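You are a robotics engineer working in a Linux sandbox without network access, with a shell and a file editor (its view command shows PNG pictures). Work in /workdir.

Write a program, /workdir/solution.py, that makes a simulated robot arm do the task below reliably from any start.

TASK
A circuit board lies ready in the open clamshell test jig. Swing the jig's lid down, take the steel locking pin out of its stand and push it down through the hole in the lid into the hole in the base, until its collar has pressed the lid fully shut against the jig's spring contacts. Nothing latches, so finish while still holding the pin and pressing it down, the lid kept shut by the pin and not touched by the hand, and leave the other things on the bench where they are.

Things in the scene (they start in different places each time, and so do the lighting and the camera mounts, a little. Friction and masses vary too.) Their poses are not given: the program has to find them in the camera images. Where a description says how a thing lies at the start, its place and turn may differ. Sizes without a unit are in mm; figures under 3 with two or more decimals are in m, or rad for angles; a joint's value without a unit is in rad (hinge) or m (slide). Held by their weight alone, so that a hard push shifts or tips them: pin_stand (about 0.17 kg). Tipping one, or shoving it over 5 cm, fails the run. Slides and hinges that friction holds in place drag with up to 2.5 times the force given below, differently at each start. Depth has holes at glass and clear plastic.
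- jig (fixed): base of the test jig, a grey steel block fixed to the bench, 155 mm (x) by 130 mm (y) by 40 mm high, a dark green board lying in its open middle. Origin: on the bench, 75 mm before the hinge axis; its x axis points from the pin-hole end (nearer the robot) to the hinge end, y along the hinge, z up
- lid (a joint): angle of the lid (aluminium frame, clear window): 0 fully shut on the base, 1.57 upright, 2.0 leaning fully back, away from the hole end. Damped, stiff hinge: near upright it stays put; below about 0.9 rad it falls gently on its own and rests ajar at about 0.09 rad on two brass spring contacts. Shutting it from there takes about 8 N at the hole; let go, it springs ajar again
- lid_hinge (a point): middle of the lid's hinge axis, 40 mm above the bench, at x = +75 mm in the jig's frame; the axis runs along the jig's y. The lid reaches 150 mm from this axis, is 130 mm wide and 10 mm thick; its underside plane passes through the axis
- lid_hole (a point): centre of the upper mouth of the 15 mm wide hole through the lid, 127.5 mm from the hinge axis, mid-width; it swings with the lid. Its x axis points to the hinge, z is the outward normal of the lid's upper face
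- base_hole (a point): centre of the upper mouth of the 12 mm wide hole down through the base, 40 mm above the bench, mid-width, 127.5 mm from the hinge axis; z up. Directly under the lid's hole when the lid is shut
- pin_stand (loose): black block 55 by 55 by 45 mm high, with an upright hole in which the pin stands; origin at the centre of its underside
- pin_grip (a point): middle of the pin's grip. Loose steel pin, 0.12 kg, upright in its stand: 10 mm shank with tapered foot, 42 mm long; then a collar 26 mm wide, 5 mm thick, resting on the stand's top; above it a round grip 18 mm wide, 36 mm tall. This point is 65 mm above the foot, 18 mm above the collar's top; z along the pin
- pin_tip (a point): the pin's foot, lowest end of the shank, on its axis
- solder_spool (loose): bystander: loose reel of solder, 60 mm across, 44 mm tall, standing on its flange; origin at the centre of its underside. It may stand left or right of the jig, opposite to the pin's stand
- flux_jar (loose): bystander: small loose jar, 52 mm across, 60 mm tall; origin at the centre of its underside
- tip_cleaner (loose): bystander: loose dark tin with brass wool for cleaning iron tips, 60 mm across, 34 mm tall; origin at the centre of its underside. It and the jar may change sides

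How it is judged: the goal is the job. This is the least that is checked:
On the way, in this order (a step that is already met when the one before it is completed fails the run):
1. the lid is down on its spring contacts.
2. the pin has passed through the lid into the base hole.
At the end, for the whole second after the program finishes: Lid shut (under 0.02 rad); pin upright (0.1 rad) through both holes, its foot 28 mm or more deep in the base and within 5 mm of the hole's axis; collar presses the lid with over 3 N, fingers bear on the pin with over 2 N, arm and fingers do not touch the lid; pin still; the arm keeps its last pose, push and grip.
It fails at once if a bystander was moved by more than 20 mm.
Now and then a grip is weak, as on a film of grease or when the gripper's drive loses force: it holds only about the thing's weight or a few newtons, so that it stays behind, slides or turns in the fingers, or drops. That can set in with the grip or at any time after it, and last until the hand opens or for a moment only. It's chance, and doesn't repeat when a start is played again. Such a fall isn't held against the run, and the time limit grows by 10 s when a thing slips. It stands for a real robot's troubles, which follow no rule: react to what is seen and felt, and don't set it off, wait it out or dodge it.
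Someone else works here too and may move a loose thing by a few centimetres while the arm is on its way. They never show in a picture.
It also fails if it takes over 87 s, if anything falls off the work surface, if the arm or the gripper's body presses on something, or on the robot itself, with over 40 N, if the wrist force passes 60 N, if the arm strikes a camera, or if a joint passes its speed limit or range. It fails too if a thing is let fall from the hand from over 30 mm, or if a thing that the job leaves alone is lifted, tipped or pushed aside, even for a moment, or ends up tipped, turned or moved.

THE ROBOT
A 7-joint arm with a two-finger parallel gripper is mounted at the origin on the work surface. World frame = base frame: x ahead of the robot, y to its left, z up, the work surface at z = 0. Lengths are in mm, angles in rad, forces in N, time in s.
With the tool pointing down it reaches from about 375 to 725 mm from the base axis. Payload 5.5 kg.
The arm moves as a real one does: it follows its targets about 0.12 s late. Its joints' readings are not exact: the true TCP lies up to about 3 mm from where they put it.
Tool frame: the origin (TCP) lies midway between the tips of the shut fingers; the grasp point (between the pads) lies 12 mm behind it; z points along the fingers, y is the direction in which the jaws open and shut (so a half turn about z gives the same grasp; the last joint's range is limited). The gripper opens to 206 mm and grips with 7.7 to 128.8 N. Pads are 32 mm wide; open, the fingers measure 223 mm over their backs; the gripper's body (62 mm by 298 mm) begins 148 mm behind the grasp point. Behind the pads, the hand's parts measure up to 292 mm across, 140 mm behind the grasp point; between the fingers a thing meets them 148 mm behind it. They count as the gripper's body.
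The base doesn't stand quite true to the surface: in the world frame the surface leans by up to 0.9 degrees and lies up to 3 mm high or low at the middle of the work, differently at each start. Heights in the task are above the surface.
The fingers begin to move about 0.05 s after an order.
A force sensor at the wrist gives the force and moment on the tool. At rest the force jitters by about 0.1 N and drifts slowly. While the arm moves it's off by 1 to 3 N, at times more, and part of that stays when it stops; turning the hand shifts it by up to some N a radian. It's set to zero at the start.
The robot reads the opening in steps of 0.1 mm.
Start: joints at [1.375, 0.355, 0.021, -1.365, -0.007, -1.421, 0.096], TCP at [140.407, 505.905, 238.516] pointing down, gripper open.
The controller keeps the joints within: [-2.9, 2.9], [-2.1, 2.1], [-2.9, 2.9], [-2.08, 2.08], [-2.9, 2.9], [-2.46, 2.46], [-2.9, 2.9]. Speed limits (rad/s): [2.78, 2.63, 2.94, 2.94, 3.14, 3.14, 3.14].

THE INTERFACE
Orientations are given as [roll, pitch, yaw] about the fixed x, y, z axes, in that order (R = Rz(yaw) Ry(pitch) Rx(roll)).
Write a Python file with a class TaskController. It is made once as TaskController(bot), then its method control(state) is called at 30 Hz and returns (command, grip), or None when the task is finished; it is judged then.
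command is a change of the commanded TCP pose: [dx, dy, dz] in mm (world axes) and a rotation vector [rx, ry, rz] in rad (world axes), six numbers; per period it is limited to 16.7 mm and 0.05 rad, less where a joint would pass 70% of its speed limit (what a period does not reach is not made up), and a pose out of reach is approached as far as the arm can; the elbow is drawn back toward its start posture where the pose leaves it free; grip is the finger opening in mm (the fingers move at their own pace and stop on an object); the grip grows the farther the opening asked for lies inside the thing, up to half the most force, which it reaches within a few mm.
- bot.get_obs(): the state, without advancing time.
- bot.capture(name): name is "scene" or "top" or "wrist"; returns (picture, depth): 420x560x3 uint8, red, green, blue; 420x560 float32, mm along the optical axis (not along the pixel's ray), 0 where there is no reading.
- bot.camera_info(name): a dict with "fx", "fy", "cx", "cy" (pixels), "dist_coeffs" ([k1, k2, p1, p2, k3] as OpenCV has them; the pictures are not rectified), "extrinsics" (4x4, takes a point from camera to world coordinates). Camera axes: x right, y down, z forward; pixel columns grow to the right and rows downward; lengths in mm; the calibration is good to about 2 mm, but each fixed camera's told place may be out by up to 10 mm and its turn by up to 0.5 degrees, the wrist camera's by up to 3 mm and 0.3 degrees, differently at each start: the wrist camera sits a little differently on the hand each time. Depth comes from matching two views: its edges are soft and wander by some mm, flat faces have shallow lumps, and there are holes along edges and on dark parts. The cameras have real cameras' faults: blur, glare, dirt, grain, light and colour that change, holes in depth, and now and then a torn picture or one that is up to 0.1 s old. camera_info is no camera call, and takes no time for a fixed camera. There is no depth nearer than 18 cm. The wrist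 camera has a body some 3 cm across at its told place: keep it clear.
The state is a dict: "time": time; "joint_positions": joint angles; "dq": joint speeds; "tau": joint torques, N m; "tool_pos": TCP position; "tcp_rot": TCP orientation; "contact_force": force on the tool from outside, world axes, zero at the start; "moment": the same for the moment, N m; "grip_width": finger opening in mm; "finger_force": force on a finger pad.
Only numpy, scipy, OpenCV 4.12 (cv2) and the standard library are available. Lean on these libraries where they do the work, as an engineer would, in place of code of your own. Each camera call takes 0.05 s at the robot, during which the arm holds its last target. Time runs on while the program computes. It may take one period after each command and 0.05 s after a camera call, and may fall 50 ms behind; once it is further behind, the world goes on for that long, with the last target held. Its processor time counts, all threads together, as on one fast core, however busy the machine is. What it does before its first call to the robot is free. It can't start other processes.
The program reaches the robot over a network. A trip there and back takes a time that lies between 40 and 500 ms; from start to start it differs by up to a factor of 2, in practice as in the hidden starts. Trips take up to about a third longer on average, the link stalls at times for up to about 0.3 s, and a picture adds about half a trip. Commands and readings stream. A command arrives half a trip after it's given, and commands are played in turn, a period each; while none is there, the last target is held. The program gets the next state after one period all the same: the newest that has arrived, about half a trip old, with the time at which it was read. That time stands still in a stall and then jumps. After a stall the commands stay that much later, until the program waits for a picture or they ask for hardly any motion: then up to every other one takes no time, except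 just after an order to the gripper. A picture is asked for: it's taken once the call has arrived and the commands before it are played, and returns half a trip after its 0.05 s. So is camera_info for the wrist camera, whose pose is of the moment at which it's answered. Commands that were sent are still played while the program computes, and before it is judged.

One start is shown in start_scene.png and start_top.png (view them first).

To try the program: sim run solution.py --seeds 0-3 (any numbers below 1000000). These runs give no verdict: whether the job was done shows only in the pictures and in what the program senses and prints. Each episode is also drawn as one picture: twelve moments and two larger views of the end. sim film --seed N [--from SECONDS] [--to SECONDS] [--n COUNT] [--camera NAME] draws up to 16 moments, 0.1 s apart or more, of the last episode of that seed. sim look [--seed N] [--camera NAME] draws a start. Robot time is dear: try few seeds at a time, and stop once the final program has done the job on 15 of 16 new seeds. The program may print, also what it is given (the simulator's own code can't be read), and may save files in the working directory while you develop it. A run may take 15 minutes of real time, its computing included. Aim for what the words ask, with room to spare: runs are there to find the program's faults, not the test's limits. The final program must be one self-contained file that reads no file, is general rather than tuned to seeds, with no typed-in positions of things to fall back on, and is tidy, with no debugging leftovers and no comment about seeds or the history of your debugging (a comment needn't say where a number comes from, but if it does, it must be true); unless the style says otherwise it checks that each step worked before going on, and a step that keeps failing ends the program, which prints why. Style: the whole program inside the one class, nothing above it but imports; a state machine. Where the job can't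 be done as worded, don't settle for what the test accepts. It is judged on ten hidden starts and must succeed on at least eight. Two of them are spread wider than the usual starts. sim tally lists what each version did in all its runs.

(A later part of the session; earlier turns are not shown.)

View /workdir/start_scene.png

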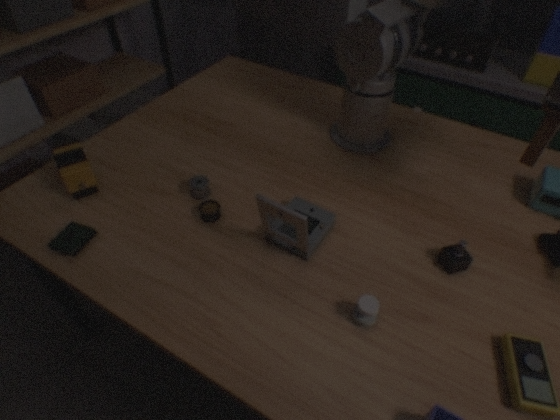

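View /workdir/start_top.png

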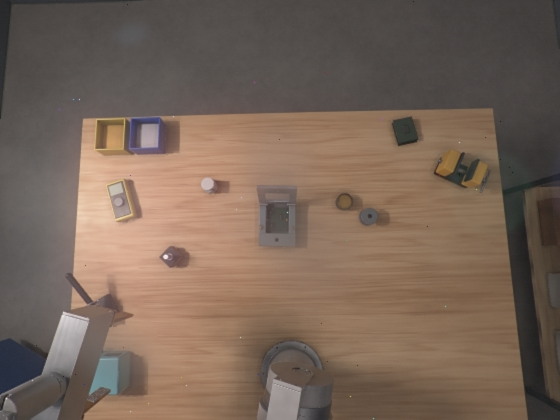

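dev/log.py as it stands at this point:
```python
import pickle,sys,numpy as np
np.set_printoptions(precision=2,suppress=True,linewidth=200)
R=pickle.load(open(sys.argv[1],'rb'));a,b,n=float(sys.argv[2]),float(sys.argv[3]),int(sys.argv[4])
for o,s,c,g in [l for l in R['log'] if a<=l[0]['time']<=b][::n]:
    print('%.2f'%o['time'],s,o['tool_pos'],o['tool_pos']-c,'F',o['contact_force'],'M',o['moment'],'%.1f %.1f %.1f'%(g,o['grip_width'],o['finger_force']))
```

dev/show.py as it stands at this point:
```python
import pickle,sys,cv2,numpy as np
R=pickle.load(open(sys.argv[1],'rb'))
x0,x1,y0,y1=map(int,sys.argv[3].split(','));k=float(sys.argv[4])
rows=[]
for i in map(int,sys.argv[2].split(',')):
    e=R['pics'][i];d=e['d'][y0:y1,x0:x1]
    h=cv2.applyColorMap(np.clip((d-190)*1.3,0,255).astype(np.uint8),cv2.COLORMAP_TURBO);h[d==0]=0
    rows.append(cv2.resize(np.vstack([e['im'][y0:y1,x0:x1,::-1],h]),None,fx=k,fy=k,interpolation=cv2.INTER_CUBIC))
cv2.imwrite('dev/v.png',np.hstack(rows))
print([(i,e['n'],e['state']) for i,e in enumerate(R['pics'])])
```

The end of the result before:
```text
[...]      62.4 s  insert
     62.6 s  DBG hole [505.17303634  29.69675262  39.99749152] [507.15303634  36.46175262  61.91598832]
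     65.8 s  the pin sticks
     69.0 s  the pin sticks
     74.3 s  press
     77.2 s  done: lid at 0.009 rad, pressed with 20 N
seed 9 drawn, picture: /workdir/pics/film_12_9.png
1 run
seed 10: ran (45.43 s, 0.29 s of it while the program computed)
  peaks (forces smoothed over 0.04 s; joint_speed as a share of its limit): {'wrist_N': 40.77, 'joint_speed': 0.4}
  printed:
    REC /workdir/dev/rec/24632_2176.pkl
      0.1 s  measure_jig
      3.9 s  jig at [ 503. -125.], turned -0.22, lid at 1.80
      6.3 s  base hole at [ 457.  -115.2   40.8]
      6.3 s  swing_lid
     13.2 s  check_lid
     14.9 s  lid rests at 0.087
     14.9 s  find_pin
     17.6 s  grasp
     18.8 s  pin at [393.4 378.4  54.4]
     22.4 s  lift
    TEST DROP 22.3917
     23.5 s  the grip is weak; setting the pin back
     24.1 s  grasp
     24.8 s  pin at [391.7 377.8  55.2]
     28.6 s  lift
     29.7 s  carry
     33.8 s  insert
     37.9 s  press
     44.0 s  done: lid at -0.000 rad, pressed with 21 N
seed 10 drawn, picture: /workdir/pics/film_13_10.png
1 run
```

```bash
cd /workdir; python3 dev/log.py dev/rec/24542_7900.pkl 39.5 44 12; echo;python3 - <<'E'
import pickle,numpy as np
np.set_printoptions(precision=2,suppress=True,linewidth=200)
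R=pickle.load(open('dev/rec/24632_2176.pkl','rb'))
for o,s,c,g in R['log']:
    if np.linalg.norm(o['contact_force'])>27: print(o['time'],s,o['contact_force'])
R=pickle.load(open('dev/rec/24576_7235.pkl','rb'))
for o,s,c,g in R['log'][::15]:
    if 45<o['time']<62: print(o['time'],s,o['joint_positions'],o['tool_pos']-c,o['tcp_rot'])
E
python3 dev/log.py dev/rec/24632_2176.pkl 33.8 44 9;  python3 dev/log.py dev/rec/24576_7235.pkl 62.4 78 12; python3 dev/show.py dev/rec/24576_7235.pkl -4,-1 150,420,80,330 3 >/dev/null
```

View /workdir/dev/v.png

```text
39.52 grasp [528.1  145.38  66.04] [-1.09 -1.1   1.31] F [-1.76  2.95 -0.5 ] M [ 0.    0.08 -0.04] 21.0 21.0 0.0
39.80 grasp [530.06 146.12  66.03] [ 0.87 -0.36  1.3 ] F [-1.51  2.76  0.02] M [-0.01 -0.01 -0.03] 21.0 21.0 0.0
40.33 grasp [529.53 146.95  65.49] [0.34 0.48 0.77] F [-0.98  2.33  1.72] M [-0.13 -0.03 -0.03] 0.0 16.9 64.4
40.73 press [529.84 147.17  65.03] [0.67 0.76 2.87] F [-1.29  1.36  3.56] M [-0.47  0.08 -0.03] 0.0 16.9 64.4
41.12 press [529.6  147.    61.88] [0.53 0.67 2.52] F [-2.44  3.75  6.27] M [ 0.15  0.33 -0.04] 0.0 16.9 64.4
41.52 press [529.47 146.92  59.24] [0.62 0.63 2.68] F [-2.8   2.79  7.69] M [-0.13  0.4  -0.04] 0.0 16.9 64.4
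41.92 press [529.3  146.88  57.51] [0.81 0.6  1.62] F [-3.41  3.45 10.35] M [ 0.07  0.53 -0.04] 0.0 16.9 64.4
42.32 press [529.26 146.88  57.33] [0.85 0.59 1.78] F [-4.33  3.16 17.71] M [-0.06  0.85 -0.05] 0.0 16.9 64.4
42.73 press [529.27 146.88  57.3 ] [0.85 0.6  1.91] F [-5.05  2.95 19.41] M [-0.07  1.01 -0.04] 0.0 16.9 64.4
43.12 press [529.27 146.89  57.29] [0.85 0.6  1.97] F [-5.46  2.93 20.06] M [-0.08  1.08 -0.04] 0.0 16.9 64.4

40.4333 press [-3.29  2.72 26.94]
40.4583 press [-3.61  2.68 27.34]
40.4833 press [-3.61  2.93 27.65]
40.5333 press [-3.91  2.79 28.57]
40.5583 press [-3.84  2.79 28.68]
40.5917 press [-4.15  3.13 29.31]
40.625 press [-4.67  3.22 29.97]
40.6583 press [-4.23  2.99 29.8 ]
40.7 press [-4.88  3.41 30.5 ]
40.725 press [-5.09  3.21 30.92]
40.7667 press [-5.1   3.19 30.89]
40.7833 press [-4.97  3.35 31.18]
40.8333 press [-5.57  3.62 31.86]
40.8583 press [-5.83  3.65 32.05]
40.8917 press [-6.15  3.72 32.48]
40.925 press [-4.85  3.39 31.91]
40.95 press [-5.34  3.89 32.43]
40.9917 press [-5.9   3.79 32.99]
41.0333 press [-6.45  4.06 33.5 ]
41.0583 press [-6.55  4.1  33.73]
41.1 press [-5.2   3.73 33.19]
41.125 press [-5.49  3.96 33.57]
41.1667 press [-6.15  4.06 34.14]
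41.1917 press [-6.39  3.91 34.28]
41.225 press [-6.72  4.02 34.66]
41.2583 press [-5.71  3.45 34.49]
41.3 press [-5.71  4.33 34.71]
41.325 press [-5.89  4.13 35.11]
41.3583 press [-6.36  4.12 35.39]
41.4 press [-6.91  4.34 35.76]
41.425 press [-7.06  4.49 36.24]
41.4583 press [-5.67  3.66 35.15]
41.5 press [-5.83  4.23 35.91]
41.525 press [-6.01  4.16 36.19]
41.5583 press [-6.51  4.51 36.76]
41.5917 press [-6.79  4.4  37.  ]
41.625 press [-7.03  4.72 37.4 ]
41.6583 press [-6.37  4.06 36.74]
41.7 press [-5.95  4.42 37.09]
41.725 press [-6.14  4.36 37.3 ]
41.7667 press [-6.6   4.56 38.02]
41.8 press [-6.72  4.68 38.  ]
41.825 press [-7.35  4.73 38.06]
41.8583 press [-7.42  4.79 38.36]
41.9 press [-5.73  4.1  37.71]
41.925 press [-6.1   4.65 38.12]
41.9583 press [-6.37  4.66 38.53]
42.0 press [-6.67  4.98 38.99]
42.0333 press [-7.13  4.97 39.26]
42.0667 press [-7.1   4.96 39.47]
42.0917 press [-7.47  4.96 39.63]
42.125 press [-7.71  5.2  39.7 ]
42.1583 press [-5.75  4.79 38.7 ]
42.1917 press [-5.92  4.93 39.32]
42.2333 press [-6.36  4.87 39.64]
42.2667 press [-4.82  4.64 39.12]
42.2917 press [-4.51  4.55 39.29]
42.3333 press [-4.82  4.88 39.72]
42.3583 press [-5.08  4.55 39.9 ]
42.4 press [-3.35  4.33 39.11]
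42.4333 press [-3.4   4.32 39.31]
42.4583 press [-3.6   4.31 39.71]
42.4917 press [-3.81  4.37 40.04]
42.5333 press [-2.13  3.86 36.17]
42.5583 press [-2.43  3.54 33.65]
42.5917 press [-1.86  2.97 30.41]
42.625 press [-1.86  2.88 28.37]
45.0583 pick_fallen [ 0.55  0.46 -0.03 -1.57  0.01 -1.12  1.7 ] [0.55 1.98 1.51] [ 3.13 -0.01 -1.18]
46.1667 pick_fallen [ 0.55  0.46 -0.03 -1.57  0.   -1.12  1.69] [ 0.09 -0.77  0.74] [ 3.13 -0.01 -1.17]
46.6667 pick_fallen [ 0.58  0.45 -0.01 -1.61 -0.07 -1.1   1.58] [-1.23 -0.31  0.  ] [ 3.13 -0.06 -0.97]
47.1667 pick_fallen [ 0.66  0.39  0.   -1.76 -0.2  -0.96  1.33] [-1.11  1.09  0.78] [ 3.13 -0.17 -0.56]
47.6667 pick_fallen [ 0.74  0.27 -0.05 -2.04 -0.31 -0.62  0.91] [-3.7   5.43  0.5 ] [ 3.14 -0.3   0.01]
48.1583 pick_fallen [ 0.92  0.3  -0.42 -2.07  0.25 -0.4  -0.13] [-7.24  9.86  2.78] [-3.13 -0.41  0.46]
48.6583 pick_fallen [ 0.39  0.27 -0.21 -2.07  0.75 -0.55 -1.23] [-10.85   3.62   1.38] [-3.1  -0.49  0.81]
49.175 pick_fallen [-0.03  0.46 -0.04 -1.85  0.81 -0.96 -1.86] [-5.91  1.87  2.17] [-3.03 -0.61  1.23]
49.6667 pick_fallen [-0.14  0.59  0.06 -1.67  0.7  -1.15 -1.97] [-5.4   3.31  1.54] [-3.   -0.66  1.46]
50.1667 pick_fallen [-0.17  0.64  0.1  -1.64  0.67 -1.16 -2.  ] [-1.88  0.28 25.69] [-3.   -0.68  1.5 ]
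50.675 pick_fallen [-0.18  0.68  0.12 -1.66  0.67 -1.1  -2.03] [-2.19  0.32 12.4 ] [-2.99 -0.68  1.5 ]
51.1667 pick_fallen [-0.2   0.71  0.14 -1.67  0.67 -1.07 -2.05] [-3.65  1.37  1.78] [-2.99 -0.68  1.49]
51.6667 pick_fallen [-0.2   0.71  0.15 -1.67  0.66 -1.06 -2.05] [-4.32  1.25  0.69] [-2.98 -0.68  1.49]
52.175 pick_fallen [-0.21  0.71  0.16 -1.68  0.66 -1.06 -2.04] [-3.68  0.8   1.64] [-2.99 -0.68  1.49]
52.6667 pick_fallen [-0.21  0.7   0.17 -1.68  0.65 -1.06 -2.04] [-3.67  0.77  1.67] [-2.99 -0.68  1.49]
53.1667 pick_fallen [-0.24  0.72  0.2  -1.65  0.62 -1.09 -2.09] [-4.26 -0.29  2.6 ] [-3.02 -0.7   1.59]
53.675 pick_fallen [-0.3   0.87  0.32 -1.44  0.5  -1.28 -2.24] [ 3.45 -0.3  -0.2 ] [-3.13 -0.81  1.94]
54.1667 pick_fallen [-0.3   0.87  0.32 -1.44  0.49 -1.29 -2.24] [ 0.18 -0.44  1.12] [-3.12 -0.81  1.94]
54.6667 pick_fallen [-0.3   0.88  0.32 -1.44  0.49 -1.29 -2.25] [-0.71 -0.62  2.16] [-3.12 -0.81  1.94]
55.1667 pick_fallen [-0.3   0.88  0.32 -1.44  0.49 -1.28 -2.25] [-0.37 -0.36  0.95] [-3.12 -0.81  1.94]
55.6667 pick_fallen [-0.3   0.88  0.32 -1.44  0.49 -1.28 -2.25] [-0.29  0.02 -0.17] [-3.12 -0.81  1.94]
56.1667 pick_fallen [-0.3   0.86  0.32 -1.44  0.49 -1.3  -2.23] [ -3.    -0.66 -53.08] [-3.11 -0.81  1.94]
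56.6667 aim [-0.3   0.7   0.33 -1.39  0.52 -1.46 -2.13] [ -1.15   1.32 -10.75] [-3.12 -0.81  1.95]
57.1667 aim [-0.29  0.66  0.31 -1.4   0.51 -1.46 -2.09] [-1.72  7.75  0.62] [-3.12 -0.77  1.93]
57.575 aim [-0.19  0.55  0.25 -1.45  0.43 -1.38 -2.  ] [-5.41 21.25 -0.29] [-3.12 -0.58  1.9 ]
58.1667 aim [-0.01  0.44  0.17 -1.51  0.26 -1.27 -1.79] [-5.29 31.84 -3.76] [-3.12 -0.32  1.84]
58.6583 aim [ 0.34  0.4   0.06 -1.57 -0.1  -1.2  -1.35] [-2.13 35.69  0.85] [-3.13  0.07  1.78]
59.1667 aim [ 0.63  0.53 -0.04 -1.57 -0.41 -1.29 -0.95] [-0.28 27.45 -1.49] [-3.13  0.47  1.71]
59.6667 aim [ 0.76  0.72 -0.09 -1.51 -0.54 -1.42 -0.76] [ 1.04 12.1  -2.27] [-3.13  0.75  1.66]
60.1583 aim [ 0.79  0.8  -0.12 -1.47 -0.58 -1.48 -0.71] [ 0.07  0.16 -0.53] [-3.13  0.86  1.64]
61.0167 aim [ 0.8   0.81 -0.13 -1.47 -0.57 -1.48 -0.71] [-0.28 -0.03  0.26] [-3.13  0.87  1.64]
61.525 aim [ 0.83  0.87 -0.14 -1.44 -0.59 -1.51 -0.68] [-0.07  0.85 -1.92] [-3.13  0.94  1.64]
33.80 insert [ 459.98 -115.39  148.  ] [0.14 0.59 0.75] F [ 1.14  0.69 -1.04] M [-0.02  0.01  0.01] 0.0 16.9 64.4
34.10 insert [ 460.54 -115.69  145.98] [0.78 0.29 8.01] F [ 1.39  0.34 -0.66] M [-0.01  0.03  0.01] 0.0 16.9 64.4
34.41 insert [ 460.73 -115.67  135.44] [ 1.1   0.31 11.71] F [ 0.85  0.51 -0.42] M [-0.    0.03  0.02] 0.0 16.9 64.4
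34.70 insert [ 459.39 -115.49  120.47] [-0.18  0.47  3.45] F [ 1.17  0.75 -1.82] M [-0.02  0.01 -0.01] 0.0 16.9 64.4
35.01 insert [ 460.37 -115.69  115.7 ] [0.87 0.25 4.68] F [ 1.26  0.9  -0.27] M [-0.03  0.02  0.01] 0.0 16.9 64.4
35.30 insert [ 459.52 -115.52  109.34] [0.1  0.38 4.32] F [ 0.73  0.83 -0.99] M [-0.01  0.02 -0.01] 0.0 16.9 64.4
35.61 insert [ 459.55 -115.52  103.22] [0.21 0.35 4.2 ] F [ 1.53  0.62 -0.78] M [-0.03  0.04  0.02] 0.0 16.9 64.4
35.90 insert [ 459.45 -115.48   97.37] [0.19 0.35 4.35] F [ 1.16  0.58 -0.86] M [-0.01  0.03  0.01] 0.0 16.9 64.4
36.20 insert [ 459.28 -115.42   91.48] [0.07 0.39 2.46] F [ 1.25  1.37 -0.8 ] M [-0.03  0.03 -0.01] 0.0 16.9 64.4
36.50 insert [ 459.52 -115.45   88.53] [0.35 0.34 2.51] F [ 0.76  0.43 -0.92] M [-0.01  0.02  0.  ] 0.0 16.9 64.4
36.81 insert [ 459.34 -115.49   85.35] [0.2  0.29 2.32] F [ 1.37  0.22 -0.77] M [-0.17 -0.    0.01] 0.0 16.9 64.4
37.10 insert [ 459.31 -115.46   82.43] [0.21 0.29 2.41] F [ 1.41 -0.03 -0.54] M [-0.28 -0.05  0.01] 0.0 16.9 64.4
37.40 insert [ 459.42 -115.43   79.14] [0.4  0.3  4.45] F [ 1.71  0.24 -0.44] M [-0.25 -0.01  0.  ] 0.0 16.9 64.4
37.70 insert [ 459.09 -115.43   72.96] [0.11 0.31 4.27] F [ 1.69 -0.34 -0.98] M [-0.47 -0.13 -0.  ] 0.0 16.9 64.4
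38.12 press [ 459.14 -115.45   67.55] [0.18 0.3  1.59] F [ 0.83 -0.12  2.21] M [-0.33  0.13 -0.  ] 0.0 16.9 64.4
38.43 press [ 459.18 -115.39   65.85] [0.25 0.36 1.99] F [ 1.09 -0.69  3.25] M [-0.43  0.03 -0.01] 0.0 16.9 64.4
38.73 press [ 459.08 -115.42   63.75] [0.18 0.37 1.99] F [ 1.2  -0.93  3.85] M [-0.43  0.08  0.01] 0.0 16.9 64.4
39.02 press [ 459.06 -115.43   61.66] [0.18 0.39 2.01] F [ 1.08 -0.41  5.11] M [-0.38  0.14  0.01] 0.0 16.9 64.4
39.33 press [ 459.02 -115.44   59.94] [0.15 0.38 0.77] F [ 0.71 -0.32  6.51] M [-0.35  0.14 -0.01] 0.0 16.9 64.4
39.63 press [ 459.03 -115.45   59.49] [0.18 0.37 0.86] F [-0.03 -0.11  6.93] M [-0.33  0.25 -0.01] 0.0 16.9 64.4
39.92 press [ 459.03 -115.47   59.19] [0.21 0.37 0.97] F [-1.07  0.83 14.54] M [ 0.03  0.64 -0.01] 0.0 16.9 64.4
40.23 press [ 459.04 -115.47   59.06] [0.21 0.37 0.87] F [-2.68  2.11 23.39] M [ 0.4   1.08 -0.  ] 0.0 16.9 64.4
40.53 press [ 459.06 -115.5    58.98] [0.24 0.34 0.59] F [-3.91  2.79 28.57] M [ 0.69  1.55 -0.01] 0.0 16.9 64.4
40.83 press [ 459.13 -115.54   58.93] [0.31 0.3  0.18] F [-5.57  3.62 31.86] M [ 0.88  2.01 -0.01] 0.0 16.9 64.4
41.12 press [ 459.23 -115.59   58.9 ] [ 0.39  0.26 -0.3 ] F [-5.49  3.96 33.57] M [ 0.99  2.   -0.  ] 0.0 16.9 64.4
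41.42 press [ 459.3  -115.62   58.86] [ 0.46  0.23 -0.87] F [-7.06  4.49 36.24] M [ 1.18  2.41 -0.  ] 0.0 16.9 64.4
41.73 press [ 459.4  -115.67   58.84] [ 0.55  0.19 -1.48] F [-6.14  4.36 37.3 ] M [ 1.16  2.22 -0.01] 0.0 16.9 64.4
42.03 press [ 459.47 -115.71   58.81] [ 0.61  0.15 -2.11] F [-7.13  4.97 39.26] M [ 1.33  2.46 -0.01] 0.0 16.9 64.4
42.33 press [ 459.44 -115.7    58.8 ] [ 0.58  0.16 -2.72] F [-4.82  4.88 39.72] M [1.28 1.84 0.  ] 0.0 16.9 64.4
42.62 press [ 459.41 -115.69   58.95] [ 0.54  0.17 -3.09] F [-1.86  2.88 28.37] M [ 0.7   0.92 -0.01] 0.0 16.9 64.4
42.93 press [ 459.4  -115.68   59.03] [ 0.53  0.18 -3.16] F [-0.36  2.29 23.01] M [ 0.47  0.5  -0.  ] 0.0 16.9 64.4
43.23 press [ 459.4  -115.69   59.06] [ 0.53  0.18 -3.16] F [-0.43  1.95 21.  ] M [0.4  0.49 0.  ] 0.0 16.9 64.4
43.52 press [ 459.41 -115.68   59.08] [ 0.54  0.18 -3.15] F [-0.71  1.76 20.03] M [0.4  0.59 0.01] 0.0 16.9 64.4
62.65 insert [505.36  29.1  152.2 ] [-0.73 -0.85  1.85] F [ 0.04  0.97 -2.21] M [ 2.21  0.11 -0.03] 0.0 17.2 62.3
63.05 insert [506.7   31.74 144.83] [-0.67 -3.11  9.21] F [-0.49  0.67 -2.31] M [ 2.19  0.1  -0.03] 0.0 17.2 62.3
63.45 insert [507.91  34.73 132.33] [ 0.22 -1.42  3.46] F [-0.08  0.75 -1.89] M [ 2.23  0.1  -0.04] 0.0 17.2 62.3
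63.85 insert [508.5   36.61 126.49] [0.86 0.5  3.22] F [-0.12  0.58 -1.61] M [ 2.2   0.11 -0.03] 0.0 17.2 62.3
64.24 insert [508.23  36.98 120.9 ] [0.61 0.9  1.4 ] F [0.05 1.   3.45] M [ 1.04 -0.11  0.08] 0.0 17.2 62.5
64.65 insert [507.5   37.63 118.  ] [-0.14  1.55 -0.66] F [1.36 0.94 4.83] M [ 0.6  -0.32  0.29] 0.0 17.2 62.6
65.05 insert [507.39  37.28 117.84] [-0.37  1.19 -0.85] F [1.8  0.89 5.2 ] M [ 0.65 -0.42  0.38] 0.0 17.2 62.7
65.45 insert [507.08  36.9  117.78] [-0.86  0.77 -0.91] F [1.56 1.25 5.29] M [ 0.67 -0.33  0.29] 0.0 17.2 62.7
65.86 insert [506.73  36.58 117.77] [-1.23  0.42 -2.72] F [1.13 1.19 4.57] M [ 0.76 -0.29  0.27] 0.0 17.2 62.7
66.25 insert [507.09  35.97 121.3 ] [ -0.61  -0.2  -10.37] F [-0.63  1.01 -0.8 ] M [ 1.94  0.16 -0.1 ] 0.0 17.1 62.2
66.64 insert [510.44  38.86 132.35] [-2.24  2.72  3.98] F [ 0.1   0.54 -2.  ] M [ 2.18  0.12 -0.03] 0.0 17.2 62.2
67.04 insert [512.32  36.64 128.53] [-0.33  0.53  5.77] F [-0.65  0.74 -1.6 ] M [ 2.17  0.11 -0.05] 0.0 17.2 62.2
67.45 insert [512.59  35.5  121.92] [-0.03 -0.58  3.06] F [-0.73  1.23  2.99] M [ 1.08  0.26 -0.24] 0.0 17.1 62.3
67.85 insert [512.84  35.5  118.87] [ 0.41 -0.64  0.92] F [-1.66  1.37  4.85] M [ 0.6   0.36 -0.4 ] 0.0 17.1 62.3
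68.25 insert [512.8   35.43 118.45] [ 0.63 -0.78  0.71] F [-1.66  1.3   5.09] M [ 0.53  0.38 -0.42] 0.0 17.1 62.3
68.65 insert [512.78  35.39 118.22] [ 0.8  -0.89  0.59] F [-1.37  1.23  5.31] M [ 0.53  0.34 -0.38] 0.0 17.1 62.3
69.04 insert [512.75  35.35 118.11] [ 1.04 -0.97  0.04] F [-1.25  1.25  5.21] M [ 0.51  0.32 -0.36] 0.0 17.1 62.3
69.45 insert [512.23  34.86 118.65] [  4.04  -1.32 -11.38] F [0.56 1.14 0.15] M [ 1.65 -0.12  0.15] 0.0 17.2 62.4
69.85 insert [507.15  36.51 131.35] [4.46 0.35 1.05] F [ 0.2   1.02 -1.83] M [2.22 0.06 0.05] 0.0 17.2 62.3
70.25 insert [502.11  36.08 130.43] [-0.55 -0.04  4.33] F [-0.04  0.4  -2.25] M [ 2.22  0.12 -0.01] 0.0 17.2 62.3
70.65 insert [502.97  36.75 124.24] [0.36 0.67 3.74] F [ 0.09  0.42 -2.06] M [ 2.22  0.12 -0.04] 0.0 17.2 62.3
71.05 insert [502.76  36.14 119.25] [0.18 0.1  3.88] F [-0.31  0.93 -1.95] M [ 2.17  0.21 -0.13] 0.0 17.1 62.2
71.45 insert [502.6   35.73 113.14] [ 0.15 -0.26  3.37] F [-1.11  0.46 -1.49] M [ 2.1   0.34 -0.28] 0.0 17.1 62.2
71.85 insert [502.37  36.02 107.21] [0.07 0.07 2.51] F [-1.04  0.8  -1.78] M [ 2.16  0.2  -0.15] 0.0 17.1 62.2
72.25 insert [502.07  35.72 103.13] [-0.09 -0.2   2.37] F [-2.46  0.4   0.  ] M [ 1.69  0.58 -0.56] 0.0 17.1 62.1
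72.65 insert [501.53  35.67  99.81] [ 0.38 -0.06  1.99] F [-4.9  -0.44 -1.24] M [ 1.73  1.25 -1.25] 0.0 17.1 61.9
73.05 insert [500.98  34.93  96.12] [ 0.83 -0.6   2.43] F [-2.85  0.53 -1.35] M [ 2.02  0.73 -0.69] 0.0 17.1 62.0
73.46 insert [500.46  34.29  91.58] [ 0.61 -1.15  3.24] F [0.87 0.33 0.64] M [ 1.6  -0.06  0.21] 0.0 17.1 62.2
73.85 insert [500.12  35.01  87.16] [-0.14 -0.15  2.11] F [ 2.76 -1.27  1.99] M [ 0.77 -0.52  0.73] 0.0 17.2 62.3
74.25 insert [500.27  35.28  84.11] [-0.65  0.76  1.24] F [ 2.8  -2.44  3.36] M [ 0.33 -0.42  0.66] 0.0 17.1 62.2
74.65 press [500.54  35.43  81.7 ] [-1.05  1.87  1.55] F [ 2.73 -3.85  4.25] M [-0.05 -0.28  0.52] 0.0 17.1 62.1
75.06 press [500.7   34.78  78.58] [-1.44  2.25  1.22] F [ 1.58 -1.98  6.57] M [-0.24 -0.15  0.34] 0.0 17.1 62.1
75.45 press [500.73  34.11  75.99] [-1.51  1.81  1.05] F [ 1.41 -0.52 10.47] M [-0.85 -0.15  0.25] 0.0 17.1 62.3
75.85 press [500.73  33.82  74.95] [-1.5   1.52  0.32] F [ 1.93 -0.13 14.65] M [-1.83 -0.33  0.46] 0.0 17.1 62.4
76.25 press [500.71  33.77  74.88] [-1.52  1.47  0.45] F [ 2.74  0.01 16.8 ] M [-2.32 -0.5   0.63] 0.0 17.1 62.5
76.65 press [500.77  33.7   74.85] [-1.46  1.4   0.58] F [ 1.82  0.11 17.02] M [-2.32 -0.34  0.43] 0.0 17.1 62.5
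```

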